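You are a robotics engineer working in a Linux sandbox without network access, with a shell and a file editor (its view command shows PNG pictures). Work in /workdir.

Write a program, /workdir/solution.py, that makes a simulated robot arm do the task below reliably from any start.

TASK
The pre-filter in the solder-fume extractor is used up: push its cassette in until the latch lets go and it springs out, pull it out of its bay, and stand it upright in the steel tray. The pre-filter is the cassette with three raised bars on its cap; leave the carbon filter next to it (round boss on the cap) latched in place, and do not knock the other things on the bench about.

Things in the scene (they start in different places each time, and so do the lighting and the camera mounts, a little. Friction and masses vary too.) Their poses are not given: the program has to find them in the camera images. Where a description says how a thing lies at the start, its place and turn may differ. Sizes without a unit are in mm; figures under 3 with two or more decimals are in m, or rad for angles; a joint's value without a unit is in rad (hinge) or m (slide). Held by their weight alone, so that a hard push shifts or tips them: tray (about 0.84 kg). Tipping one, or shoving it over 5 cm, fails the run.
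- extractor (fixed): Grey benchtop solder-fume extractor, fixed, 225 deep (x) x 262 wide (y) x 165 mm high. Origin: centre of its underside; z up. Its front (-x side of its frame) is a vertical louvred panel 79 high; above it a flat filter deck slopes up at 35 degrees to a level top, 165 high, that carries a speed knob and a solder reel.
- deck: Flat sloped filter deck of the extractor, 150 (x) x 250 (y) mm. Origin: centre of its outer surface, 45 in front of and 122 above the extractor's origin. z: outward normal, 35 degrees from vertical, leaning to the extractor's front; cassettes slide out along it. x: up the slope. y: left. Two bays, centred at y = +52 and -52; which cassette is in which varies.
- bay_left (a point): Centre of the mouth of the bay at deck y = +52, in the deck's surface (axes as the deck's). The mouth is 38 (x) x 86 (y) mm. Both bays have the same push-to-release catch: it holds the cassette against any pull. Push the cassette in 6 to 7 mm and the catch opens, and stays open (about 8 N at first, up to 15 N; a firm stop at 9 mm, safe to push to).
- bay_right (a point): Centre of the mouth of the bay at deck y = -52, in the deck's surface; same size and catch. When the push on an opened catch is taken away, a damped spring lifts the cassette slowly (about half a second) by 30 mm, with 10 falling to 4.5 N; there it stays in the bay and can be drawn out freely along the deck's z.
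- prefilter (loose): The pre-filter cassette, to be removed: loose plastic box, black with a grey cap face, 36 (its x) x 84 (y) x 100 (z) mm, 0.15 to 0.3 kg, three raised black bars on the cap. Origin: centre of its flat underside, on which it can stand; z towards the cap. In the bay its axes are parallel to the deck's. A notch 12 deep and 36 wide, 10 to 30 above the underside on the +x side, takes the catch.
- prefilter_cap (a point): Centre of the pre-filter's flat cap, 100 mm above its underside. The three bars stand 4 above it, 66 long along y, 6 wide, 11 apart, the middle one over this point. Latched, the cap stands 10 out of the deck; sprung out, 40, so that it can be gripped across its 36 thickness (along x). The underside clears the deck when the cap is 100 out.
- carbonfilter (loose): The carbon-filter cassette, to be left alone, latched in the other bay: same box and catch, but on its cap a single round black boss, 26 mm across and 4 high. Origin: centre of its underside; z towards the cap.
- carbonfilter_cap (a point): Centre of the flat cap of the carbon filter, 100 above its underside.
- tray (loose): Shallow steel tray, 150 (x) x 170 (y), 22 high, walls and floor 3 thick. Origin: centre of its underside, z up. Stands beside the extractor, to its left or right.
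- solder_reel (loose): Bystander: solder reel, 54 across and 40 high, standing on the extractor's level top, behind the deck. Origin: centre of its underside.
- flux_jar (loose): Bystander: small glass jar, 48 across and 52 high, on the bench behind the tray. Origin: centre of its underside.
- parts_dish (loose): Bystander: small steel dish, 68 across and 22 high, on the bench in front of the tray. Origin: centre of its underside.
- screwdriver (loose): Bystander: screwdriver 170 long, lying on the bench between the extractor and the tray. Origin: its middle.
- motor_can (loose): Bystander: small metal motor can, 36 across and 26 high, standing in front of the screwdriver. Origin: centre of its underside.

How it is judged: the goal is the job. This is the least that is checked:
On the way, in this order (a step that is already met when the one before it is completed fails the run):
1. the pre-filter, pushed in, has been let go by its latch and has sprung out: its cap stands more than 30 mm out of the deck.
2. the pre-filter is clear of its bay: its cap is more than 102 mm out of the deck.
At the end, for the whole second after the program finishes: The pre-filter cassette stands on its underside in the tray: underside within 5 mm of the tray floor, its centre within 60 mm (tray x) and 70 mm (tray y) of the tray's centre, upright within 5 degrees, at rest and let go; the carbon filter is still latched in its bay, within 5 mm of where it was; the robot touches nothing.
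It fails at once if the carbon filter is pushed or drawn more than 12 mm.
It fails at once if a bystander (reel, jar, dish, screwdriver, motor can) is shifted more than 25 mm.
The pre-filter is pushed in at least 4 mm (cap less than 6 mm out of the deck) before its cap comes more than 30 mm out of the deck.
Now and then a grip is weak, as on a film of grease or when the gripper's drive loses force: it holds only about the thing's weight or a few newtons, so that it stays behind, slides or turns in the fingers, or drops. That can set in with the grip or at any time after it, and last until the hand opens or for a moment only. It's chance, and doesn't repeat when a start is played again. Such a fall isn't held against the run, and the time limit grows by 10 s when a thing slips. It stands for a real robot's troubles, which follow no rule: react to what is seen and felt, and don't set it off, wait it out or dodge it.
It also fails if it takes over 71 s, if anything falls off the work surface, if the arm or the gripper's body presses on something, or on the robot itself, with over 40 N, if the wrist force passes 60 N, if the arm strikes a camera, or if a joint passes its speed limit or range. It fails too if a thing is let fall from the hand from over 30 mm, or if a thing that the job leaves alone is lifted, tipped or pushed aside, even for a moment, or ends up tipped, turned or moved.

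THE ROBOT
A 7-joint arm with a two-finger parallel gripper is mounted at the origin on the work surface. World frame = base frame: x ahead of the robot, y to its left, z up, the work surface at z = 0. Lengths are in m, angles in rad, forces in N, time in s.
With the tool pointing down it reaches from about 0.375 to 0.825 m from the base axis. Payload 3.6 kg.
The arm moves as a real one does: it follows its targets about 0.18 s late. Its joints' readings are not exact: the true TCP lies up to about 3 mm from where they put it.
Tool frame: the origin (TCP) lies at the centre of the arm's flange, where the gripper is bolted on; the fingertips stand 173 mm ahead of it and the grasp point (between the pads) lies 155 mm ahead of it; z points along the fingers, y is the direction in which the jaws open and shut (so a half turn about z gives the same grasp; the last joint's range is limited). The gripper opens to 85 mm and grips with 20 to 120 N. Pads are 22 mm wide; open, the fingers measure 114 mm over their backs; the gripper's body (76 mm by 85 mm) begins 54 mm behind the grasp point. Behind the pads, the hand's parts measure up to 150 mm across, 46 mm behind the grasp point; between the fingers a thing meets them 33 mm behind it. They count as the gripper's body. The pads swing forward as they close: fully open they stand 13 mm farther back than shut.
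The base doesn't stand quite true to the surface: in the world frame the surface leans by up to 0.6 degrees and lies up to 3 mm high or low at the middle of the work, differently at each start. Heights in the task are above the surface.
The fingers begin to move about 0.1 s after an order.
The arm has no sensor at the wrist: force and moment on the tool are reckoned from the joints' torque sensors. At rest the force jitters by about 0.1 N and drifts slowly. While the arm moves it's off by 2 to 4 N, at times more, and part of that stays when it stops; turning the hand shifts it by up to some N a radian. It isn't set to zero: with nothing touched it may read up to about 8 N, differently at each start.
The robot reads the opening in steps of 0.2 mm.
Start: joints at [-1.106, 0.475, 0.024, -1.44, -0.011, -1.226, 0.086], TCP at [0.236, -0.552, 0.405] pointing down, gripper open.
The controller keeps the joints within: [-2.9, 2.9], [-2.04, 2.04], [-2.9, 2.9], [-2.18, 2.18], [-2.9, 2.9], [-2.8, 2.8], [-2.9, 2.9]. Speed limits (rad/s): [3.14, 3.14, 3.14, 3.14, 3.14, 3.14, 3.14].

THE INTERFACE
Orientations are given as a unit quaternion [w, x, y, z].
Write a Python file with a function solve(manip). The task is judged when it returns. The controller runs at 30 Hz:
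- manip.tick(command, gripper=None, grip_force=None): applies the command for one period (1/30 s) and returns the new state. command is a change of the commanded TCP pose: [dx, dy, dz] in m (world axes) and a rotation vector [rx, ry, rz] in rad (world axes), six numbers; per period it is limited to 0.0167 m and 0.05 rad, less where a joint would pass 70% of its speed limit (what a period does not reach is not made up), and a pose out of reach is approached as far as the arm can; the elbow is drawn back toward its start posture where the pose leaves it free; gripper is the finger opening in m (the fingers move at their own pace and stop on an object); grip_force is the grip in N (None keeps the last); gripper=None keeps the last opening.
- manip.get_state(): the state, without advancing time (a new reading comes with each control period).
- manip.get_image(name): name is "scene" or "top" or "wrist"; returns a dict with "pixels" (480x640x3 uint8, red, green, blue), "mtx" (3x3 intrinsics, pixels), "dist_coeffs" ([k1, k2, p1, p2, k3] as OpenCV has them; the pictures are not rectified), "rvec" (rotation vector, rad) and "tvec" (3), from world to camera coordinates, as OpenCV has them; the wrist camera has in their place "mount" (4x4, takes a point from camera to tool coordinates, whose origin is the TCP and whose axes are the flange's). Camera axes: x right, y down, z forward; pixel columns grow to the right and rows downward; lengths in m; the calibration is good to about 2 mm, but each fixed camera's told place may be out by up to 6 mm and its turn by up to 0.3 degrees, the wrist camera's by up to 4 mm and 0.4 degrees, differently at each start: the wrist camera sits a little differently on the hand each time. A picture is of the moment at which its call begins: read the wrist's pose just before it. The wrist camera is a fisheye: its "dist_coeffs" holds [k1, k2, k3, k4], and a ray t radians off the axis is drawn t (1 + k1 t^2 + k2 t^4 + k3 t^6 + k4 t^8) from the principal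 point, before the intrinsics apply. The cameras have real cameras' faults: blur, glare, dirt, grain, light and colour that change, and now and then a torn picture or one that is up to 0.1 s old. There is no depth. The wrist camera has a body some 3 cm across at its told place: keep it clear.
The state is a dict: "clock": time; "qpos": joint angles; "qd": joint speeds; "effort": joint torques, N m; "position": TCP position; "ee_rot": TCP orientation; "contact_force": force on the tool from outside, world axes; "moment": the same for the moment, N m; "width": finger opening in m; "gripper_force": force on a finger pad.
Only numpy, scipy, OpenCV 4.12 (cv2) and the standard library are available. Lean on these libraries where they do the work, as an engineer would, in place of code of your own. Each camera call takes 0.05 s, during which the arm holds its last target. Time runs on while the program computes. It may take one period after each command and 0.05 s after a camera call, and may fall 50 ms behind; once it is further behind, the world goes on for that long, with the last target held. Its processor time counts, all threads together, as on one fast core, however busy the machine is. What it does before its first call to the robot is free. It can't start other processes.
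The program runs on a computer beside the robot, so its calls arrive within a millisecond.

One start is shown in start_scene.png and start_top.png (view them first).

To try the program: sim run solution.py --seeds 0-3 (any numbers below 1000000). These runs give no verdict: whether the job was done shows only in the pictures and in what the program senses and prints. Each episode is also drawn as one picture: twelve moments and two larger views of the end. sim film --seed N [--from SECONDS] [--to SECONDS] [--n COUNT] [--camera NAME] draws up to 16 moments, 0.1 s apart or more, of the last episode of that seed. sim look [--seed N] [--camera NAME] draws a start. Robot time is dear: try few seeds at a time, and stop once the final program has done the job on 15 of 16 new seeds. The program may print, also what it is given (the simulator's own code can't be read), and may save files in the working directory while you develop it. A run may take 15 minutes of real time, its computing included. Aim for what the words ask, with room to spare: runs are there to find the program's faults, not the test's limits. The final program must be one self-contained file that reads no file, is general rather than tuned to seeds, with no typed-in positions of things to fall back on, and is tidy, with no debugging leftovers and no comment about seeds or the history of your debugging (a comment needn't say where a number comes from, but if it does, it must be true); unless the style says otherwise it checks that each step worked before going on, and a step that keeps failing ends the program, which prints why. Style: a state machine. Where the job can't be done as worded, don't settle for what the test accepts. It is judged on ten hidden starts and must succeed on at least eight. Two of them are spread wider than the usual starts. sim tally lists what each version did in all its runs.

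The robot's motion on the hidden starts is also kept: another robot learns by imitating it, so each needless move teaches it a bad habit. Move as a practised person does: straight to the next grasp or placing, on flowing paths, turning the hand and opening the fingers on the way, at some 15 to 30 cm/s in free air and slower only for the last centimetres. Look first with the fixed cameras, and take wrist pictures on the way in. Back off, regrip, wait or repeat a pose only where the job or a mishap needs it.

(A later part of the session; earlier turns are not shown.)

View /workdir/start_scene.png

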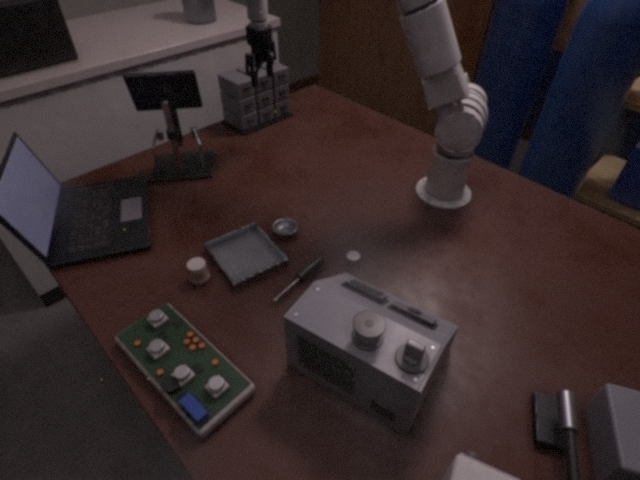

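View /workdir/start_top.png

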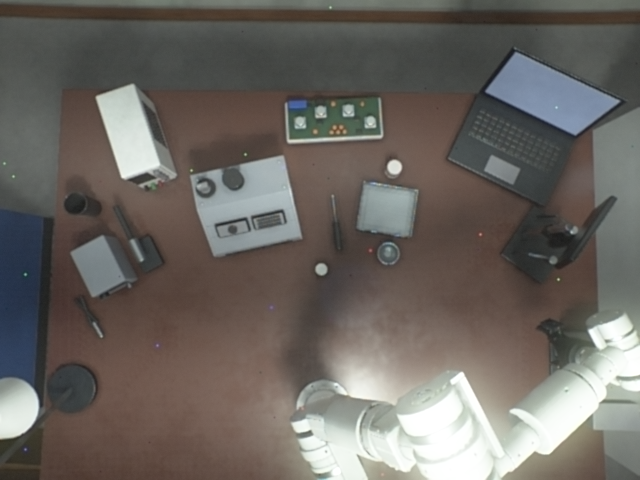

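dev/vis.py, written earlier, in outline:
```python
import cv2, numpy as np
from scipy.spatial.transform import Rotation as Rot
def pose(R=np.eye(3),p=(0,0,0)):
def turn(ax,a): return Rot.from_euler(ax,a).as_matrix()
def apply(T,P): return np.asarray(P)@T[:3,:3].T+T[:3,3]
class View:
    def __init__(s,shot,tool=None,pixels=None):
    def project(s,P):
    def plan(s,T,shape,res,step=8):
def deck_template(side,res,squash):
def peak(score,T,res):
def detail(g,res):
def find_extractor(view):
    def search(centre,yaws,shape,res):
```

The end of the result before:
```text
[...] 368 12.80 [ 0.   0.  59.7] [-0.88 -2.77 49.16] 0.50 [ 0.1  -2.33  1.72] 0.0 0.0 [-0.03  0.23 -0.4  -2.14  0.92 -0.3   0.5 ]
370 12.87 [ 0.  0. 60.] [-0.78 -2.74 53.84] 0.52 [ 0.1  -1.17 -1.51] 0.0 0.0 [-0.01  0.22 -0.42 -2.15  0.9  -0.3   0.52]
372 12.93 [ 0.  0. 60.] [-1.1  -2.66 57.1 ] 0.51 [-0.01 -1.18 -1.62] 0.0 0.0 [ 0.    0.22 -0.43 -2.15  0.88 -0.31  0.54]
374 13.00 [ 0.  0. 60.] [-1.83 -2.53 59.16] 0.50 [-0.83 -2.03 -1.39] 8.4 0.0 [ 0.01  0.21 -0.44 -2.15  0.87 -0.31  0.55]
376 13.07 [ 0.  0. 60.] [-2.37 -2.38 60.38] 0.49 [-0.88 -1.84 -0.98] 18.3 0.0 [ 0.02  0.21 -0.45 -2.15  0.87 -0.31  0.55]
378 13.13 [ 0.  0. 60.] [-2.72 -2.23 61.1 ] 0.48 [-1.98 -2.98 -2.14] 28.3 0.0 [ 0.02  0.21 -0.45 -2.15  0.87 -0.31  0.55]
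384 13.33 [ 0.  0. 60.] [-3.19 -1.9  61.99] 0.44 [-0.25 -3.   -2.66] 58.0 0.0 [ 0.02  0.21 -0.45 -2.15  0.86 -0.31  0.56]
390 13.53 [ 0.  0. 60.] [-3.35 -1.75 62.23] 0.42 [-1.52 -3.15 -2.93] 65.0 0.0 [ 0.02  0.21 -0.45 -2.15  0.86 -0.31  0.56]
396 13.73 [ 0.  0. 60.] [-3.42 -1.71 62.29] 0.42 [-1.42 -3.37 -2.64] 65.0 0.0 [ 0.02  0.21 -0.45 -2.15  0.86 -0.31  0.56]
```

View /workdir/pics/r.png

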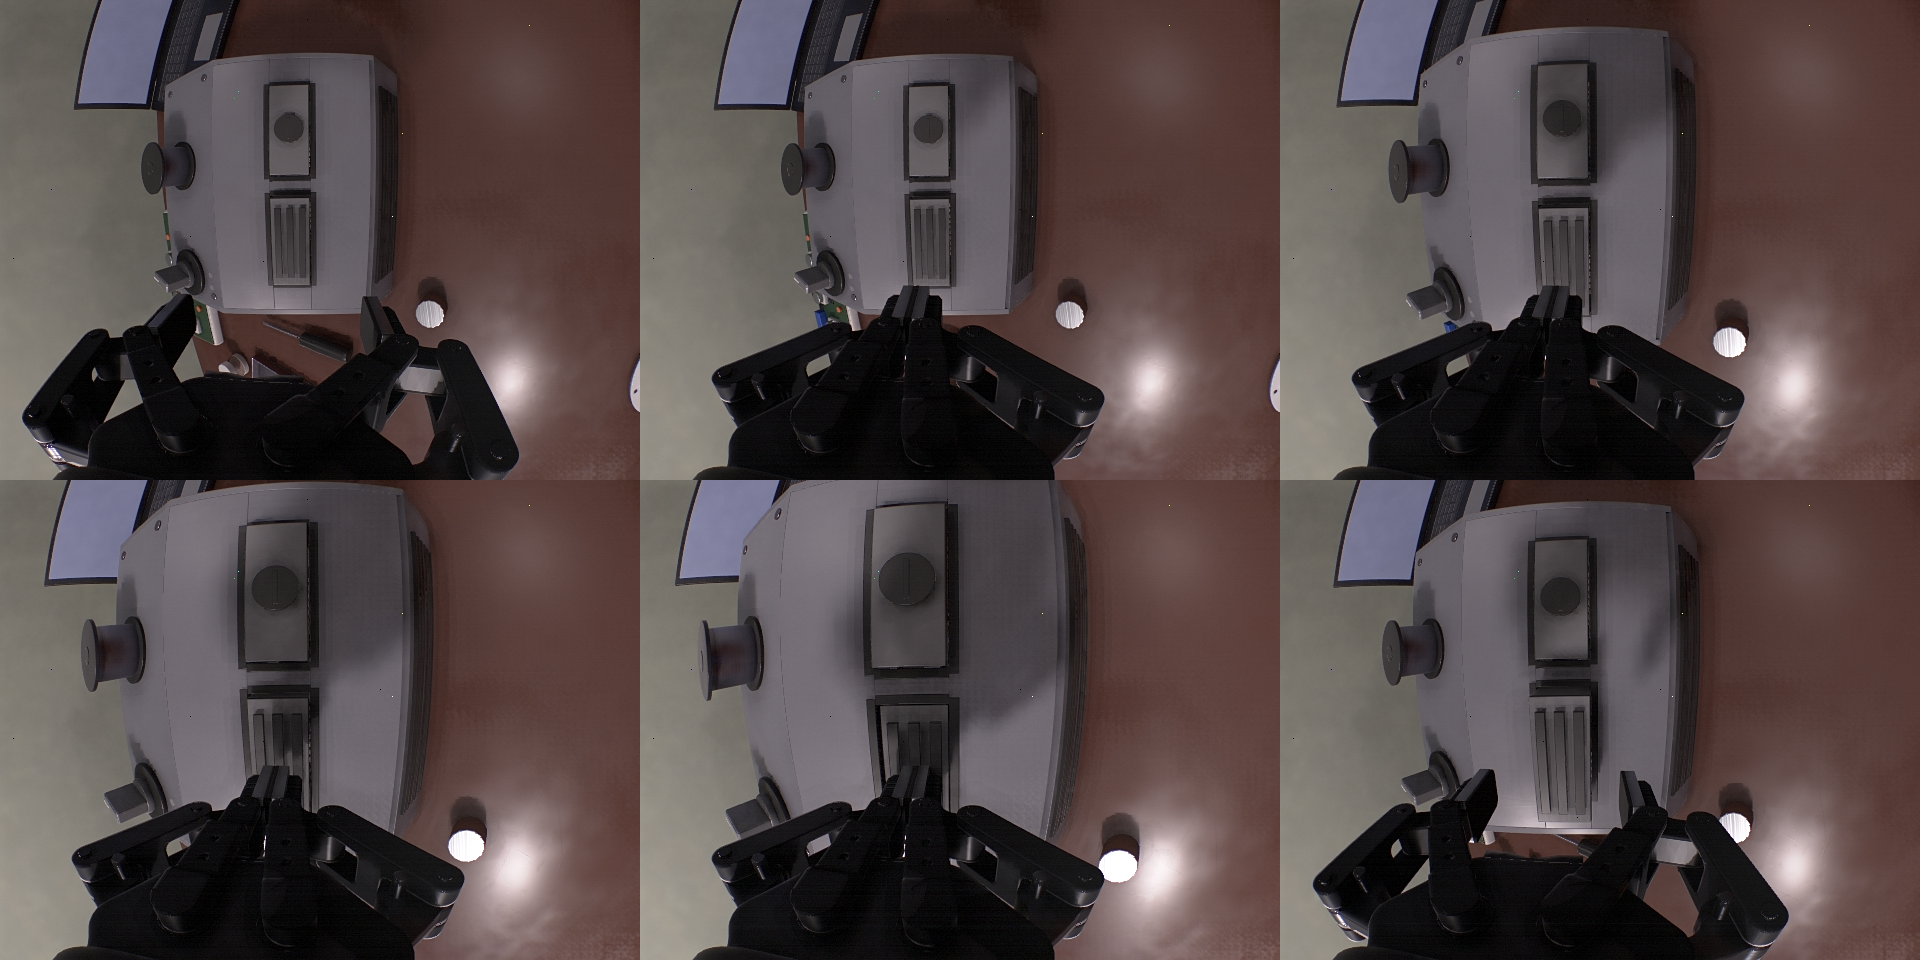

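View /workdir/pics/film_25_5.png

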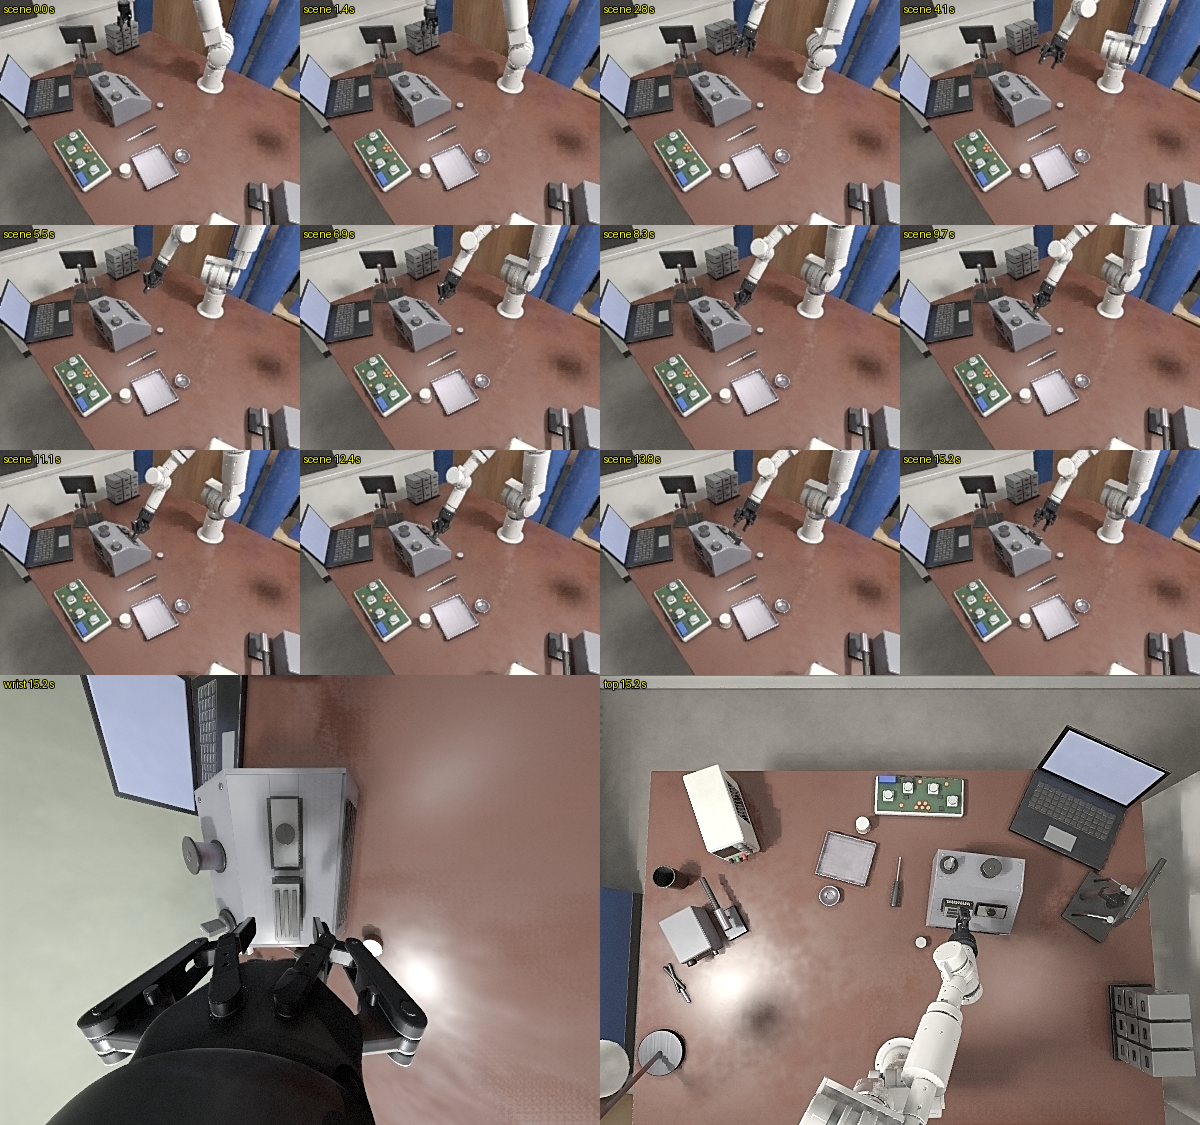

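```bash
cd /workdir; cat > dev/kin.py <<'E'
import pickle,sys,glob;sys.path.insert(0,'dev')
from vis import *
from scipy.optimize import least_squares
import itertools
np.set_printoptions(precision=4,suppress=True,linewidth=200)
def tool(s): return pose(Rot.from_quat(s['ee_rot'],scalar_first=True).as_matrix(),s['position'])
d=pickle.load(open('data/probe5.pkl','rb'))
S=[s for s,_ in d['log']][::3]
Q=np.array([s['qpos'] for s in S]);T=np.array([tool(s) for s in S])
def rots(Q,sg):
    Rs=[np.tile(np.eye(3),(len(Q),1,1))]
    for j in range(7): Rs.append(Rs[-1]@Rot.from_euler('zy'[j%2],Q[:,j:j+1]*sg[j]).as_matrix())
    return Rs
best=[]
for sg in itertools.product((1,-1),repeat=7):
    R=rots(Q,sg)[-1];D=Rot.from_matrix(R.transpose(0,2,1)@T[:,:3,:3]);best.append(((D*D.mean().inv()).magnitude().max(),sg,D.mean().as_rotvec()))
best.sort(key=lambda b:b[0]);print(best[:3])
Rs=rots(Q,best[0][1])
cols=[(0,2),(1,0),(1,1),(2,0),(2,2),(3,0),(3,1),(4,0),(4,2),(5,0),(5,1),(6,0),(6,2)]
A=np.stack([Rs[j][:,:,k].ravel() for j,k in cols],1)
x,*_=np.linalg.lstsq(A,T[:,:3,3].ravel(),rcond=None);print(list(zip(cols,x.round(4))),np.abs(A@x-T[:,:3,3].ravel()).max())
E
python3 dev/kin.py
python3 - <<'E'
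import pickle,cv2,numpy as np
d=pickle.load(open('/workdir/data/probe5.pkl','rb'))
g=lambda p:(255*(p['pixels'][...,::-1]/255.)**.6).astype(np.uint8)
a=cv2.resize(g(d['pics'][3][1])[40:360,170:410],None,fx=3,fy=3,interpolation=cv2.INTER_CUBIC)
b=cv2.resize(g(d['pics'][6][1])[40:360,170:410],None,fx=3,fy=3,interpolation=cv2.INTER_CUBIC)
cv2.imwrite('/workdir/pics/r.png',np.hstack([a,b]))
E
```

View /workdir/pics/r.png

```text
[(np.float64(1.2133413112250727e-15), (1, 1, 1, -1, 1, -1, 1), array([-0.    ,  0.    ,  3.1412])), (np.float64(0.6261709599985453), (-1, 1, 1, -1, -1, -1, -1), array([-0.004 , -0.3139, -0.3633])), (np.float64(0.7698919221545054), (1, 1, -1, -1, 1, -1, 1), array([ 0.5977, -0.0179, -2.6272]))]
[((0, 2), np.float64(0.2478)), ((1, 0), np.float64(0.0)), ((1, 1), np.float64(0.0709)), ((2, 0), np.float64(-0.0)), ((2, 2), np.float64(0.4887)), ((3, 0), np.float64(0.0)), ((3, 1), np.float64(-0.0607)), ((4, 0), np.float64(0.0)), ((4, 2), np.float64(0.396)), ((5, 0), np.float64(-0.0)), ((5, 1), np.float64(-0.0558)), ((6, 0), np.float64(0.0)), ((6, 2), np.float64(0.1431))] 8.326672684688674e-16
```

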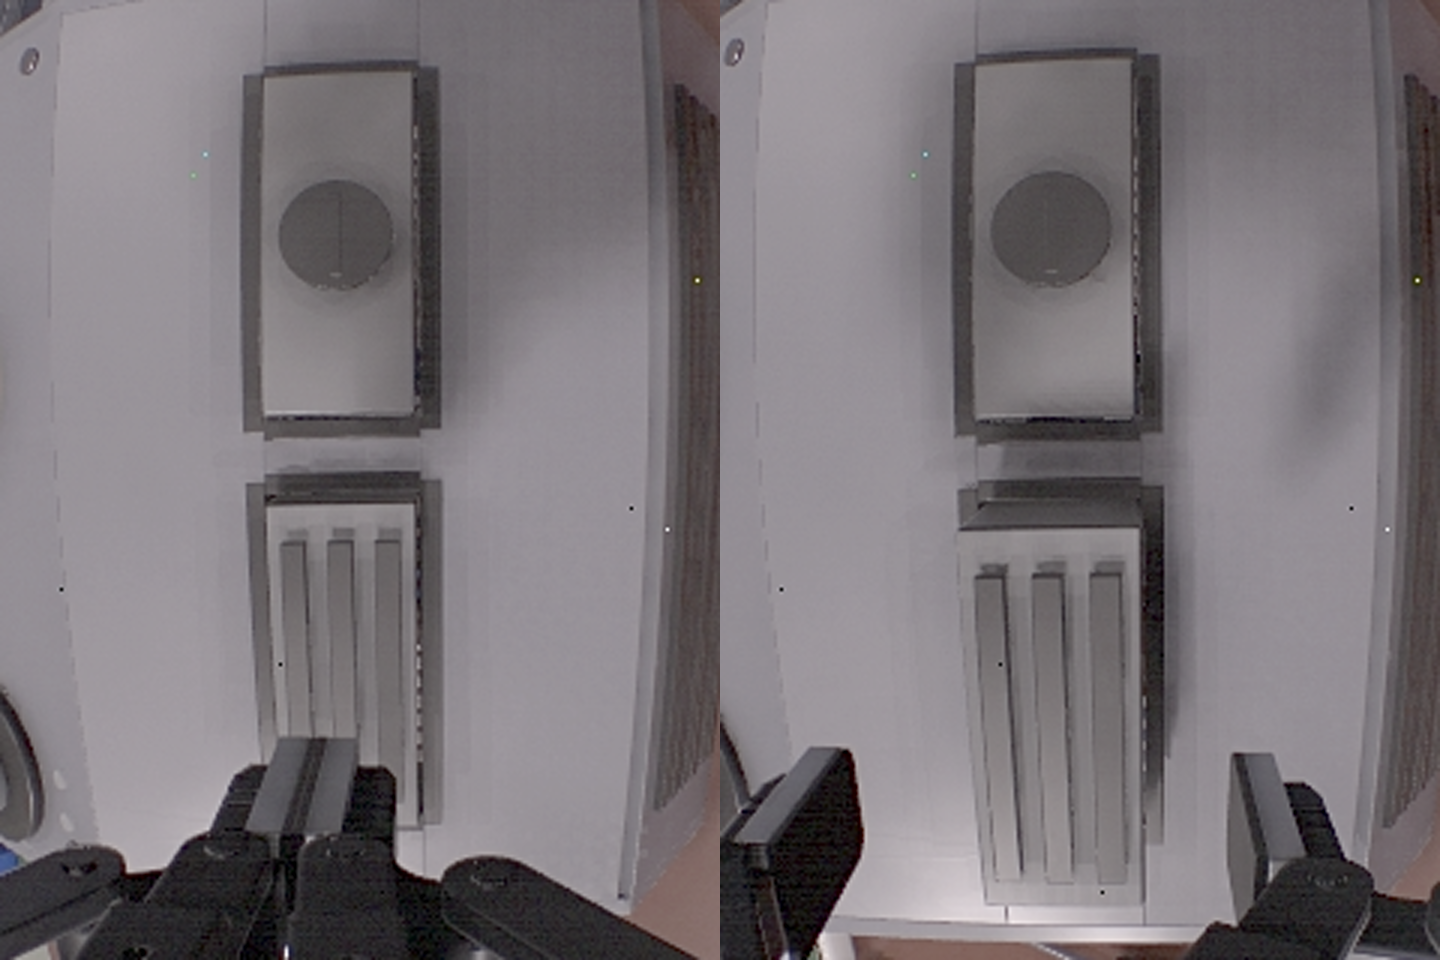

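```bash
cd /workdir; cat > dev/arm.py <<'E'
import sys;sys.path.insert(0,'dev')
from vis import *
Q0=np.array([-1.106,0.475,0.024,-1.44,-0.011,-1.226,0.086])
LIM=np.array([2.9,2.04,2.9,2.18,2.9,2.8,2.9])
SG=(1,1,1,-1,1,-1,1)
OFF=np.array([[0,0,.2478],[0,.0709,0],[0,0,.4887],[0,-.0607,0],[0,0,.396],[0,-.0558,0],[0,0,.1431]])
def fk(q):
    R=np.eye(3);p=np.zeros(3);ax=[];ps=[]
    for j in range(7):
        p=p+R@OFF[j];c,s=np.cos(q[j]*SG[j]),np.sin(q[j]*SG[j])
        ax.append(R[:,2 if j%2==0 else 1]*SG[j]);ps.append(p)
        R=R@(np.array([[c,-s,0],[s,c,0],[0,0,1]]) if j%2==0 else np.array([[c,0,s],[0,1,0],[-s,0,c]]))
    ax=np.array(ax);ps=np.array(ps)
    return pose(R@np.diag([-1,-1,1.]),p),np.vstack([np.cross(ax,p-ps).T,ax.T])
E
cat > dev/t3.py <<'E'
from arm import *
import pickle
np.set_printoptions(precision=3,suppress=True,linewidth=200)
d=pickle.load(open('data/probe5.pkl','rb'))
for s,T in d['log'][::15]:
    q=s['qpos'];T,J=fk(q);n=np.linalg.svd(J)[2][-1];n*=np.sign(n[2])
    print(np.abs(T[:3,3]-s['position']).max().round(4),q,n,'%.3f'%(n@(q-Q0)))
E
python3 dev/t3.py
```

```text
0.0001 [-1.103  0.475  0.026 -1.44  -0.008 -1.225  0.085] [-0.479 -0.125  0.725 -0.155 -0.35   0.023  0.286] -0.001
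0.0001 [-1.1    0.455  0.022 -1.472  0.009 -1.206  0.105] [-0.489 -0.125  0.725 -0.154 -0.34   0.026  0.282] 0.002
0.0001 [-1.052  0.376  0.017 -1.597  0.087 -1.132  0.177] [-0.528 -0.124  0.725 -0.147 -0.297  0.041  0.262] 0.000
0.0001 [-0.976  0.262  0.014 -1.768  0.202 -1.011  0.286] [-0.582 -0.12   0.725 -0.137 -0.229  0.052  0.215] -0.007
0.0001 [-0.86   0.137  0.019 -1.946  0.324 -0.856  0.427] [-0.641 -0.113  0.722 -0.124 -0.137  0.044  0.136] -0.044
0.0001 [-0.716  0.025  0.037 -2.101  0.418 -0.678  0.607] [-0.69  -0.104  0.708 -0.107 -0.026  0.012  0.031] -0.131
0.0001 [-0.289 -0.018 -0.198 -2.178  0.423 -0.496  0.848] [-0.714 -0.098  0.687 -0.092  0.005 -0.013 -0.03 ] -0.649
0.0001 [ 0.311  0.016 -0.646 -2.183  0.367 -0.373  1.073] [-0.701 -0.119  0.678 -0.082 -0.151  0.004  0.077] -1.309
0.0001 [ 0.367  0.028 -0.695 -2.183  0.36  -0.359  1.094] [-0.68  -0.13   0.671 -0.086 -0.211  0.015  0.134] -1.292
0.0001 [ 0.366  0.029 -0.695 -2.183  0.359 -0.359  1.094] [-0.678 -0.131  0.671 -0.086 -0.215  0.016  0.139] -1.284
0.0001 [ 0.366  0.029 -0.695 -2.183  0.359 -0.359  1.094] [-0.678 -0.131  0.671 -0.086 -0.215  0.016  0.139] -1.283
0.0001 [ 0.28   0.08  -0.648 -2.173  0.508 -0.35   0.931] [-0.593 -0.154  0.642 -0.104 -0.344  0.064  0.282] -1.001
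0.0001 [ 0.066  0.178 -0.489 -2.159  0.783 -0.32   0.635] [-0.501 -0.158  0.611 -0.114 -0.419  0.14   0.377] -0.772
0.0001 [ 0.054  0.183 -0.477 -2.157  0.801 -0.317  0.62 ] [-0.5   -0.158  0.612 -0.114 -0.418  0.143  0.376] -0.768
0.0001 [-0.05   0.23  -0.384 -2.151  0.924 -0.293  0.486] [-0.482 -0.151  0.611 -0.114 -0.424  0.173  0.386] -0.721
0.0001 [-0.112  0.259 -0.325 -2.148  1.    -0.276  0.403] [-0.476 -0.145  0.614 -0.113 -0.422  0.191  0.385] -0.699
0.0001 [-0.119  0.263 -0.319 -2.147  1.008 -0.274  0.394] [-0.475 -0.144  0.614 -0.113 -0.422  0.193  0.385] -0.697
0.0001 [-0.136  0.271 -0.302 -2.146  1.029 -0.269  0.37 ] [-0.474 -0.142  0.616 -0.113 -0.421  0.198  0.383] -0.692
0.0001 [-0.153  0.279 -0.285 -2.145  1.051 -0.263  0.346] [-0.473 -0.14   0.617 -0.112 -0.419  0.203  0.382] -0.686
0.0001 [-0.17   0.288 -0.269 -2.143  1.073 -0.258  0.322] [-0.473 -0.138  0.619 -0.112 -0.417  0.208  0.38 ] -0.680
0.0001 [-0.187  0.295 -0.252 -2.142  1.093 -0.253  0.298] [-0.474 -0.137  0.621 -0.112 -0.414  0.212  0.377] -0.675
0.0001 [-0.204  0.303 -0.236 -2.142  1.111 -0.248  0.274] [-0.473 -0.134  0.622 -0.111 -0.413  0.217  0.375] -0.668
0.0001 [-0.22   0.311 -0.22  -2.14   1.133 -0.243  0.25 ] [-0.474 -0.133  0.626 -0.111 -0.409  0.222  0.37 ] -0.662
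0.0001 [-0.224  0.311 -0.217 -2.141  1.141 -0.243  0.242] [-0.477 -0.133  0.629 -0.111 -0.405  0.223  0.366] -0.664
0.0001 [-0.14   0.28  -0.299 -2.14   1.041 -0.266  0.358] [-0.469 -0.142  0.613 -0.112 -0.425  0.203  0.386] -0.692
0.0001 [ 0.013  0.212 -0.445 -2.149  0.87  -0.309  0.55 ] [-0.484 -0.157  0.608 -0.113 -0.428  0.163  0.386] -0.754
0.0001 [ 0.021  0.206 -0.452 -2.152  0.862 -0.311  0.556] [-0.488 -0.158  0.61  -0.113 -0.424  0.16   0.383] -0.762
```

```bash
cd /workdir; cat >> dev/arm.py <<'E'
def ik(T,q,n=40):
    for _ in range(n):
        M,J=fk(q);e=np.r_[T[:3,3]-M[:3,3],Rot.from_matrix(T[:3,:3]@M[:3,:3].T).as_rotvec()]
        Ji=J.T@np.linalg.inv(J@J.T+1e-5*np.eye(6))
        g=Q0-q;g[3]+=6*np.clip((-q[3]-1.8)/.34,0,2)**3
        q=q+Ji@e+.3*(np.eye(7)-np.linalg.pinv(J)@J)@g
        q=np.clip(q,-LIM,LIM)
    return q,np.linalg.norm(e[:3])
def follow(A,B,q,n=20):
    rv=Rot.from_matrix(B[:3,:3]@A[:3,:3].T).as_rotvec();out=[];err=0
    for w in np.linspace(0,1,n+1)[1:]:
        q,e=ik(pose(Rot.from_rotvec(rv*w).as_matrix()@A[:3,:3],A[:3,3]*(1-w)+B[:3,3]*w),q,6);out.append(q);err=max(err,e)
    return np.array(out),err
E
cat > dev/t4.py <<'E'
from arm import *
np.set_printoptions(precision=2,suppress=True,linewidth=200)
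for x,y,yaw in [(.535,-.231,-8),(.535,.2,17),(.535,-.2,-17),(.5,.18,27),(.5,-.18,-27),(.6,.2,15),(.6,-.2,-15),(.54,.25,-17),(.54,-.25,17),(.64,.28,-25),(.64,-.28,25),(.5,.28,-25)]:
  for side in (1,-1):
    B=pose(turn('z',np.radians(yaw)),(x,y,0))@DECK@pose(p=(0,side*.052,0))
    r=''
    for t in (0,15,25,35):
        R=turn('x',-np.sign(y)*np.radians(t))@np.array([[0,-side,0],[-side,0,0],[0,0,-1.]])
        at=lambda h:B@pose(R,(0,0,h))@pose(p=(0,0,-.173))
        Q,e=follow(fk(Q0)[0],at(.09),Q0);Q,e2=follow(at(.09),at(0),Q[-1],6)
        r+=' | q4 %.2f q6 %.2f dq %.2f e%.0f'%(Q[:,3].min(),np.abs(Q[:,5]).min(),np.abs(Q[-1]-Q[0]).max(),1e3*max(e,e2))
    print('%.2f %+.2f %+3d %+d'%(x,y,yaw,side),r)
E
python3 dev/t4.py
```

```text
0.54 -0.23  -8 +1  | q4 -2.15 q6 0.23 dq 0.41 e0 | q4 -2.10 q6 0.57 dq 0.18 e0 | q4 -2.04 q6 0.75 dq 0.15 e0 | q4 -1.98 q6 0.90 dq 0.15 e0
0.54 -0.23  -8 -1  | q4 -2.18 q6 0.12 dq 0.57 e23 | q4 -2.12 q6 0.41 dq 0.56 e0 | q4 -2.12 q6 0.50 dq 0.76 e0 | q4 -2.07 q6 0.70 dq 0.83 e0
0.54 +0.20 +17 +1  | q4 -2.18 q6 0.58 dq 0.33 e129 | q4 -2.18 q6 0.68 dq 0.25 e143 | q4 -2.18 q6 0.82 dq 0.25 e152 | q4 -2.12 q6 0.91 dq 0.23 e163
0.54 +0.20 +17 -1  | q4 -2.18 q6 0.01 dq 0.38 e130 | q4 -2.18 q6 0.35 dq 0.56 e214 | q4 -2.18 q6 0.59 dq 0.32 e193 | q4 -2.18 q6 0.79 dq 0.20 e173
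0.54 -0.20 -17 +1  | q4 -2.12 q6 0.12 dq 0.54 e0 | q4 -2.16 q6 0.43 dq 0.35 e0 | q4 -2.12 q6 0.65 dq 0.20 e0 | q4 -2.08 q6 0.82 dq 0.16 e0
0.54 -0.20 -17 -1  | q4 -2.18 q6 0.01 dq 0.68 e94 | q4 -2.13 q6 0.44 dq 0.30 e0 | q4 -2.09 q6 0.59 dq 0.34 e0 | q4 -2.07 q6 0.63 dq 0.52 e0
0.50 +0.18 +27 +1  | q4 -2.18 q6 0.15 dq 0.64 e158 | q4 -2.18 q6 0.51 dq 0.31 e168 | q4 -2.18 q6 0.60 dq 0.31 e180 | q4 -2.18 q6 0.77 dq 0.32 e192
0.50 +0.18 +27 -1  | q4 -2.18 q6 0.76 dq 0.39 e125 | q4 -2.18 q6 0.01 dq 0.81 e246 | q4 -2.18 q6 0.02 dq 0.50 e269 | q4 -2.18 q6 0.70 dq 0.32 e279
0.50 -0.18 -27 +1  | q4 -2.13 q6 0.15 dq 0.51 e7 | q4 -2.18 q6 0.18 dq 1.06 e100 | q4 -2.18 q6 0.52 dq 0.39 e36 | q4 -2.18 q6 0.84 dq 0.23 e17
0.50 -0.18 -27 -1  | q4 -2.18 q6 0.02 dq 1.29 e245 | q4 -2.18 q6 0.44 dq 0.40 e40 | q4 -2.18 q6 0.71 dq 0.21 e11 | q4 -2.16 q6 0.86 dq 0.18 e0
0.60 +0.20 +15 +1  | q4 -1.99 q6 0.15 dq 0.29 e68 | q4 -2.14 q6 0.64 dq 0.21 e132 | q4 -2.08 q6 0.73 dq 0.18 e139 | q4 -2.00 q6 0.84 dq 0.14 e161
0.60 +0.20 +15 -1  | q4 -2.18 q6 0.01 dq 0.19 e55 | q4 -2.18 q6 0.34 dq 0.43 e116 | q4 -2.18 q6 0.57 dq 0.25 e114 | q4 -2.18 q6 0.78 dq 0.16 e103
0.60 -0.20 -15 +1  | q4 -2.03 q6 0.14 dq 0.30 e0 | q4 -2.07 q6 0.32 dq 0.21 e0 | q4 -2.03 q6 0.53 dq 0.16 e0 | q4 -1.99 q6 0.72 dq 0.16 e0
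0.60 -0.20 -15 -1  | q4 -2.18 q6 0.00 dq 0.39 e3 | q4 -2.17 q6 0.19 dq 0.58 e0 | q4 -2.15 q6 0.30 dq 0.79 e0 | q4 -2.11 q6 0.46 dq 0.97 e1
0.54 +0.25 -17 +1  | q4 -1.95 q6 0.88 dq 0.15 e119 | q4 -1.75 q6 1.16 dq 0.12 e127 | q4 -1.61 q6 1.34 dq 0.11 e134 | q4 -1.33 q6 1.24 dq 0.17 e112
0.54 +0.25 -17 -1  | q4 -2.18 q6 0.48 dq 0.26 e174 | q4 -2.12 q6 0.91 dq 0.14 e107 | q4 -2.03 q6 1.23 dq 0.13 e77 | q4 -1.92 q6 1.46 dq 0.12 e51
0.54 -0.25 +17 +1  | q4 -2.05 q6 0.58 dq 0.15 e0 | q4 -1.91 q6 0.85 dq 0.16 e0 | q4 -1.80 q6 1.03 dq 0.15 e0 | q4 -1.68 q6 1.22 dq 0.14 e0
0.54 -0.25 +17 -1  | q4 -2.13 q6 0.41 dq 0.61 e0 | q4 -1.95 q6 0.84 dq 0.16 e0 | q4 -1.42 q6 1.36 dq 0.11 e0 | q4 -1.28 q6 1.55 dq 0.11 e0
0.64 +0.28 -25 +1  | q4 -1.39 q6 0.72 dq 0.11 e12 | q4 -1.19 q6 1.04 dq 0.12 e5 | q4 -1.03 q6 1.29 dq 0.10 e0 | q4 -0.83 q6 1.56 dq 0.09 e0
0.64 +0.28 -25 -1  | q4 -2.03 q6 0.82 dq 0.16 e50 | q4 -1.82 q6 1.20 dq 0.11 e9 | q4 -1.65 q6 1.39 dq 0.11 e0 | q4 -1.48 q6 1.58 dq 0.11 e0
0.64 -0.28 +25 +1  | q4 -1.80 q6 0.62 dq 0.16 e0 | q4 -1.60 q6 0.96 dq 0.14 e0 | q4 -1.45 q6 1.18 dq 0.12 e0 | q4 -1.30 q6 1.39 dq 0.11 e0
0.64 -0.28 +25 -1  | q4 -1.41 q6 0.96 dq 0.11 e0 | q4 -1.17 q6 1.29 dq 0.10 e0 | q4 -0.98 q6 1.51 dq 0.10 e0 | q4 -0.78 q6 1.73 dq 0.09 e0
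0.50 +0.28 -25 +1  | q4 -1.88 q6 1.04 dq 0.14 e123 | q4 -1.65 q6 1.34 dq 0.13 e123 | q4 -1.49 q6 1.53 dq 0.12 e132 | q4 -1.17 q6 1.43 dq 0.11 e116
0.50 +0.28 -25 -1  | q4 -2.18 q6 0.52 dq 0.18 e176 | q4 -2.07 q6 1.12 dq 0.18 e114 | q4 -1.95 q6 1.39 dq 0.12 e81 | q4 -1.80 q6 1.57 dq 0.12 e54
```

```bash
cd /workdir; cat >> dev/arm.py <<'E'
def cyl(T):
    p=T[:3,3];a=np.arctan2(p[1],p[0]);return np.array([np.hypot(*p[:2]),a,p[2]]),turn('z',-a)@T[:3,:3]
def follow(A,B,q,n=20,arc=False):
    out=[];err=0
    (a,Ra),(b,Rb)=cyl(A),cyl(B)
    for w in np.linspace(0,1,n+1)[1:]:
        if arc:
            c=a+(b-a)*w;Z=turn('z',c[1]);T=pose(Z@Ra@Rot.from_rotvec(Rot.from_matrix(Ra.T@Rb).as_rotvec()*w).as_matrix(),Z@[c[0],0,c[2]])
        else:
            rv=Rot.from_matrix(B[:3,:3]@A[:3,:3].T).as_rotvec();T=pose(Rot.from_rotvec(rv*w).as_matrix()@A[:3,:3],A[:3,3]*(1-w)+B[:3,3]*w)
        q,e=ik(T,q,6);out.append(q);err=max(err,e)
    return np.array(out),err
E
cat > dev/t4.py <<'E'
from arm import *
np.set_printoptions(precision=2,suppress=True,linewidth=200)
for cam in (1,-1):
 print('camera', 'inner' if cam>0 else 'outer')
 for x,y,yaw in [(.535,.2,17),(.535,-.2,-17),(.5,.18,27),(.5,-.18,-27),(.6,.2,15),(.6,-.2,-15),(.54,.25,-17),(.54,-.25,17),(.64,.28,-25),(.64,-.28,25)]:
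  for side in (1,-1):
    B=pose(turn('z',np.radians(yaw)),(x,y,0))@DECK@pose(p=(0,side*.052,0))
    r=''
    for t in (0,15,25,35):
        c=np.sign(y)*cam
        R=turn('x',-np.sign(y)*np.radians(t))@np.array([[0,-c,0],[-c,0,0],[0,0,-1.]])
        at=lambda h:B@pose(R,(0,0,h))@pose(p=(0,0,-.173))
        Q,e=follow(fk(Q0)[0],at(.09),Q0,arc=True);q7=Q[-1,6];Q,e2=follow(at(.09),at(0),Q[-1],6)
        W=apply(at(.09),[0,0,-.143])-(0,0,.248)
        r+=' | D%.2f q4 %.2f q6 %.2f q7 %+.1f dq %.2f e%3.0f'%(np.linalg.norm(W),Q[:,3].min(),np.abs(Q[:,5]).min(),q7,np.abs(Q[-1]-Q[0]).max(),1e3*max(e,e2))
    print('%.2f %+.2f %+3d %+d'%(x,y,yaw,side),r)
E
python3 dev/t4.py
```

```text
camera inner
0.54 +0.20 +17 +1  | D0.37 q4 -2.09 q6 0.13 q7 +1.1 dq 0.46 e  0 | D0.40 q4 -2.01 q6 0.30 q7 +1.3 dq 0.27 e  0 | D0.42 q4 -1.95 q6 0.44 q7 +1.5 dq 0.20 e  1 | D0.45 q4 -1.88 q6 0.58 q7 +1.7 dq 0.16 e  2
0.54 +0.20 +17 -1  | D0.36 q4 -2.14 q6 0.12 q7 +0.9 dq 0.53 e  0 | D0.36 q4 -2.08 q6 0.15 q7 +1.0 dq 0.35 e  0 | D0.38 q4 -2.05 q6 0.26 q7 +1.1 dq 0.25 e  0 | D0.40 q4 -2.00 q6 0.39 q7 +1.4 dq 0.18 e  0
0.54 -0.20 -17 +1  | D0.36 q4 -2.18 q6 0.01 q7 -0.8 dq 0.34 e 91 | D0.36 q4 -2.18 q6 0.34 q7 -2.5 dq 0.28 e  5 | D0.38 q4 -2.15 q6 0.57 q7 -2.8 dq 0.20 e  0 | D0.40 q4 -2.11 q6 0.71 q7 -2.9 dq 0.27 e  0
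0.54 -0.20 -17 -1  | D0.37 q4 -2.18 q6 0.01 q7 -2.1 dq 0.68 e 94 | D0.40 q4 -2.13 q6 0.44 q7 -2.8 dq 0.30 e  0 | D0.42 q4 -2.09 q6 0.59 q7 -2.9 dq 0.34 e  0 | D0.45 q4 -2.07 q6 0.63 q7 -2.9 dq 0.52 e  0
0.50 +0.18 +27 +1  | D0.32 q4 -2.18 q6 0.15 q7 +0.7 dq 0.64 e158 | D0.33 q4 -2.16 q6 0.14 q7 +0.8 dq 0.45 e  0 | D0.34 q4 -2.13 q6 0.27 q7 +1.0 dq 0.31 e  1 | D0.36 q4 -2.08 q6 0.40 q7 +1.2 dq 0.23 e  1
0.50 +0.18 +27 -1  | D0.34 q4 -2.18 q6 0.25 q7 +0.8 dq 0.59 e 58 | D0.33 q4 -2.18 q6 0.01 q7 +0.5 dq 0.64 e  6 | D0.32 q4 -2.17 q6 0.01 q7 +0.6 dq 0.41 e  0 | D0.33 q4 -2.16 q6 0.14 q7 +0.9 dq 0.27 e  0
0.50 -0.18 -27 +1  | D0.34 q4 -2.18 q6 0.17 q7 -0.1 dq 1.02 e186 | D0.33 q4 -2.18 q6 0.16 q7 -1.7 dq 0.95 e 87 | D0.32 q4 -2.18 q6 0.50 q7 -2.7 dq 0.36 e 43 | D0.33 q4 -2.18 q6 0.81 q7 -2.9 dq 0.23 e 25
0.50 -0.18 -27 -1  | D0.32 q4 -2.18 q6 0.02 q7 -0.8 dq 1.31 e245 | D0.33 q4 -2.18 q6 0.44 q7 -2.6 dq 0.40 e 40 | D0.34 q4 -2.18 q6 0.71 q7 -2.9 dq 0.21 e 11 | D0.36 q4 -2.16 q6 0.86 q7 -2.9 dq 0.18 e  0
0.60 +0.20 +15 +1  | D0.42 q4 -1.99 q6 0.15 q7 +1.3 dq 0.29 e  0 | D0.44 q4 -1.90 q6 0.31 q7 +1.5 dq 0.19 e  0 | D0.47 q4 -1.83 q6 0.45 q7 +1.6 dq 0.15 e  0 | D0.50 q4 -1.76 q6 0.59 q7 +1.8 dq 0.12 e  0
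0.60 +0.20 +15 -1  | D0.41 q4 -2.05 q6 0.13 q7 +1.2 dq 0.27 e  0 | D0.42 q4 -1.97 q6 0.18 q7 +1.2 dq 0.24 e  0 | D0.43 q4 -1.93 q6 0.28 q7 +1.3 dq 0.18 e  0 | D0.45 q4 -1.88 q6 0.41 q7 +1.5 dq 0.13 e  0
0.60 -0.20 -15 +1  | D0.41 q4 -2.18 q6 0.01 q7 -1.3 dq 0.17 e  4 | D0.42 q4 -2.18 q6 0.05 q7 -2.4 dq 0.65 e 29 | D0.43 q4 -2.18 q6 0.17 q7 -2.7 dq 0.79 e  4 | D0.45 q4 -2.17 q6 0.27 q7 -2.8 dq 0.87 e  1
0.60 -0.20 -15 -1  | D0.42 q4 -2.18 q6 0.00 q7 -1.9 dq 0.39 e  3 | D0.44 q4 -2.17 q6 0.19 q7 -2.6 dq 0.58 e  0 | D0.47 q4 -2.15 q6 0.30 q7 -2.7 dq 0.79 e  0 | D0.50 q4 -2.11 q6 0.46 q7 -2.8 dq 0.96 e  1
0.54 +0.25 -17 +1  | D0.52 q4 -1.71 q6 0.59 q7 +2.2 dq 0.15 e  0 | D0.59 q4 -1.53 q6 0.86 q7 +2.4 dq 0.12 e  0 | D0.64 q4 -1.41 q6 1.04 q7 +2.6 dq 0.11 e  0 | D0.68 q4 -1.30 q6 1.24 q7 +2.8 dq 0.10 e  0
0.54 +0.25 -17 -1  | D0.43 q4 -1.93 q6 0.47 q7 +1.8 dq 0.24 e  1 | D0.50 q4 -1.98 q6 0.70 q7 +2.9 dq 1.32 e  3 | D0.54 q4 -1.87 q6 0.90 q7 +2.9 dq 1.14 e  1 | D0.58 q4 -1.64 q6 1.06 q7 +2.9 dq 0.49 e  1
0.54 -0.25 +17 +1  | D0.43 q4 -2.15 q6 0.42 q7 -2.9 dq 0.37 e  0 | D0.50 q4 -2.12 q6 0.58 q7 -2.9 dq 0.58 e  0 | D0.54 q4 -2.07 q6 0.83 q7 -2.8 dq 0.57 e  0 | D0.58 q4 -1.94 q6 1.06 q7 -2.2 dq 0.14 e  0
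0.54 -0.25 +17 -1  | D0.52 q4 -2.13 q6 0.41 q7 -2.8 dq 0.59 e  0 | D0.59 q4 -1.95 q6 0.84 q7 -2.1 dq 0.16 e  0 | D0.64 q4 -1.78 q6 1.05 q7 -2.3 dq 0.12 e  0 | D0.68 q4 -1.61 q6 1.25 q7 -2.4 dq 0.10 e  0
0.64 +0.28 -25 +1  | D0.64 q4 -1.39 q6 0.72 q7 +2.5 dq 0.10 e  0 | D0.71 q4 -1.18 q6 1.04 q7 +2.8 dq 0.10 e  0 | D0.76 q4 -1.03 q6 1.29 q7 +2.9 dq 0.09 e  0 | D0.80 q4 -0.83 q6 1.56 q7 +2.9 dq 0.09 e  0
0.64 +0.28 -25 -1  | D0.55 q4 -1.64 q6 0.60 q7 +2.2 dq 0.13 e  0 | D0.62 q4 -1.45 q6 0.88 q7 +2.5 dq 0.11 e  0 | D0.66 q4 -1.33 q6 1.07 q7 +2.7 dq 0.10 e  0 | D0.71 q4 -1.21 q6 1.29 q7 +2.8 dq 0.09 e  0
0.64 -0.28 +25 +1  | D0.55 q4 -2.08 q6 0.47 q7 -2.0 dq 0.26 e  0 | D0.62 q4 -1.86 q6 0.88 q7 -2.1 dq 0.14 e  0 | D0.66 q4 -1.68 q6 1.08 q7 -2.3 dq 0.11 e  0 | D0.71 q4 -1.50 q6 1.29 q7 -2.4 dq 0.09 e  0
0.64 -0.28 +25 -1  | D0.64 q4 -1.80 q6 0.70 q7 -2.2 dq 0.14 e  0 | D0.71 q4 -1.51 q6 1.05 q7 -2.4 dq 0.10 e  0 | D0.76 q4 -1.29 q6 1.29 q7 -2.5 dq 0.09 e  0 | D0.80 q4 -1.06 q6 1.55 q7 -2.5 dq 0.09 e  0
camera outer
0.54 +0.20 +17 +1  | D0.37 q4 -2.18 q6 0.13 q7 -0.3 dq 0.97 e180 | D0.40 q4 -2.18 q6 0.51 q7 +0.0 dq 0.36 e112 | D0.42 q4 -2.18 q6 0.71 q7 +0.1 dq 0.21 e 70 | D0.45 q4 -2.18 q6 0.90 q7 +0.2 dq 0.17 e 26
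0.54 +0.20 +17 -1  | D0.36 q4 -2.18 q6 0.01 q7 -1.2 dq 0.38 e116 | D0.36 q4 -2.18 q6 0.35 q7 -0.1 dq 0.56 e160 | D0.38 q4 -2.18 q6 0.59 q7 +0.0 dq 0.32 e135 | D0.40 q4 -2.18 q6 0.79 q7 +0.1 dq 0.20 e 98
0.54 -0.20 -17 +1  | D0.36 q4 -2.12 q6 0.12 q7 +0.9 dq 0.54 e  0 | D0.36 q4 -2.16 q6 0.43 q7 +0.6 dq 0.35 e  0 | D0.38 q4 -2.12 q6 0.65 q7 +0.3 dq 0.20 e  0 | D0.40 q4 -2.08 q6 0.82 q7 +0.1 dq 0.16 e  0
0.54 -0.20 -17 -1  | D0.37 q4 -2.14 q6 0.21 q7 +0.8 dq 0.39 e  0 | D0.40 q4 -2.09 q6 0.55 q7 +0.3 dq 0.19 e  0 | D0.42 q4 -2.04 q6 0.74 q7 +0.2 dq 0.15 e  0 | D0.45 q4 -1.98 q6 0.90 q7 +0.1 dq 0.15 e  0
0.50 +0.18 +27 +1  | D0.32 q4 -2.18 q6 0.01 q7 -1.4 dq 0.97 e233 | D0.33 q4 -2.18 q6 0.02 q7 -0.4 dq 1.26 e279 | D0.34 q4 -2.18 q6 0.63 q7 -0.0 dq 0.40 e206 | D0.36 q4 -2.18 q6 0.84 q7 +0.2 dq 0.24 e155
0.50 +0.18 +27 -1  | D0.34 q4 -2.18 q6 0.02 q7 -2.4 dq 0.91 e137 | D0.33 q4 -2.18 q6 0.01 q7 -0.7 dq 1.18 e267 | D0.32 q4 -2.18 q6 0.43 q7 -0.1 dq 0.54 e235 | D0.33 q4 -2.18 q6 0.70 q7 +0.1 dq 0.31 e212
0.50 -0.18 -27 +1  | D0.34 q4 -2.13 q6 0.15 q7 +1.0 dq 0.51 e  0 | D0.33 q4 -2.18 q6 0.23 q7 +1.2 dq 0.81 e 39 | D0.32 q4 -2.18 q6 0.52 q7 +0.5 dq 0.39 e 36 | D0.33 q4 -2.18 q6 0.84 q7 +0.2 dq 0.23 e 17
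0.50 -0.18 -27 -1  | D0.32 q4 -2.18 q6 0.10 q7 +0.6 dq 0.78 e 17 | D0.33 q4 -2.18 q6 0.47 q7 +0.6 dq 0.45 e 32 | D0.34 q4 -2.18 q6 0.77 q7 +0.2 dq 0.24 e  1 | D0.36 q4 -2.14 q6 0.94 q7 +0.1 dq 0.17 e  0
0.60 +0.20 +15 +1  | D0.42 q4 -2.16 q6 0.01 q7 -0.7 dq 0.17 e  8 | D0.44 q4 -2.18 q6 0.48 q7 -0.0 dq 0.31 e 32 | D0.47 q4 -2.18 q6 0.75 q7 +0.1 dq 0.20 e  3 | D0.50 q4 -2.13 q6 1.06 q7 +0.1 dq 0.16 e  0
0.60 +0.20 +15 -1  | D0.41 q4 -2.18 q6 0.01 q7 -1.3 dq 0.19 e 20 | D0.42 q4 -2.18 q6 0.34 q7 -0.1 dq 0.43 e 71 | D0.43 q4 -2.18 q6 0.57 q7 +0.0 dq 0.25 e 53 | D0.45 q4 -2.18 q6 0.78 q7 +0.1 dq 0.16 e 23
0.60 -0.20 -15 +1  | D0.41 q4 -2.03 q6 0.14 q7 +1.2 dq 0.30 e  0 | D0.42 q4 -2.07 q6 0.32 q7 +0.7 dq 0.21 e  0 | D0.43 q4 -2.03 q6 0.53 q7 +0.4 dq 0.16 e  0 | D0.45 q4 -1.99 q6 0.72 q7 +0.3 dq 0.16 e  0
0.60 -0.20 -15 -1  | D0.42 q4 -2.05 q6 0.18 q7 +0.9 dq 0.21 e  0 | D0.44 q4 -2.00 q6 0.46 q7 +0.5 dq 0.15 e  0 | D0.47 q4 -1.95 q6 0.66 q7 +0.3 dq 0.15 e  0 | D0.50 q4 -1.87 q6 0.85 q7 +0.2 dq 0.15 e  0
0.54 +0.25 -17 +1  | D0.52 q4 -2.10 q6 0.76 q7 +0.5 dq 0.17 e  0 | D0.59 q4 -1.92 q6 1.21 q7 +0.5 dq 0.11 e  0 | D0.64 q4 -1.76 q6 1.40 q7 +0.4 dq 0.11 e  0 | D0.68 q4 -1.59 q6 1.58 q7 +0.4 dq 0.11 e  0
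0.54 +0.25 -17 -1  | D0.43 q4 -2.18 q6 0.48 q7 +0.4 dq 0.26 e 46 | D0.50 q4 -2.12 q6 0.91 q7 +0.4 dq 0.14 e  0 | D0.54 q4 -2.03 q6 1.23 q7 +0.4 dq 0.13 e  0 | D0.58 q4 -1.92 q6 1.46 q7 +0.5 dq 0.12 e  0
0.54 -0.25 +17 +1  | D0.43 q4 -2.05 q6 0.58 q7 -0.0 dq 0.15 e  0 | D0.50 q4 -1.91 q6 0.85 q7 -0.0 dq 0.16 e  0 | D0.54 q4 -1.80 q6 1.03 q7 +0.0 dq 0.15 e  0 | D0.58 q4 -1.68 q6 1.22 q7 +0.0 dq 0.14 e  0
0.54 -0.25 +17 -1  | D0.52 q4 -1.87 q6 0.62 q7 +0.0 dq 0.17 e  0 | D0.59 q4 -1.67 q6 0.96 q7 +0.0 dq 0.14 e  0 | D0.64 q4 -1.53 q6 1.17 q7 +0.1 dq 0.13 e  0 | D0.68 q4 -1.39 q6 1.37 q7 +0.1 dq 0.12 e  0
0.64 +0.28 -25 +1  | D0.64 q4 -1.76 q6 0.99 q7 +0.4 dq 0.11 e  0 | D0.71 q4 -1.48 q6 1.30 q7 +0.3 dq 0.11 e  0 | D0.76 q4 -1.26 q6 1.51 q7 +0.2 dq 0.11 e  0 | D0.80 q4 -1.03 q6 1.72 q7 +0.1 dq 0.10 e  0
0.64 +0.28 -25 -1  | D0.55 q4 -2.03 q6 0.82 q7 +0.5 dq 0.16 e  0 | D0.62 q4 -1.82 q6 1.20 q7 +0.4 dq 0.11 e  0 | D0.66 q4 -1.65 q6 1.39 q7 +0.4 dq 0.11 e  0 | D0.71 q4 -1.48 q6 1.58 q7 +0.3 dq 0.11 e  0
0.64 -0.28 +25 +1  | D0.55 q4 -1.80 q6 0.62 q7 +0.1 dq 0.16 e  0 | D0.62 q4 -1.60 q6 0.96 q7 +0.1 dq 0.14 e  0 | D0.66 q4 -1.45 q6 1.18 q7 +0.1 dq 0.12 e  0 | D0.71 q4 -1.30 q6 1.39 q7 +0.2 dq 0.11 e  0
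0.64 -0.28 +25 -1  | D0.64 q4 -1.54 q6 0.75 q7 +0.1 dq 0.13 e  0 | D0.71 q4 -1.29 q6 1.12 q7 +0.2 dq 0.11 e  0 | D0.76 q4 -1.10 q6 1.37 q7 +0.2 dq 0.10 e  0 | D0.80 q4 -0.90 q6 1.62 q7 +0.3 dq 0.09 e  0
```

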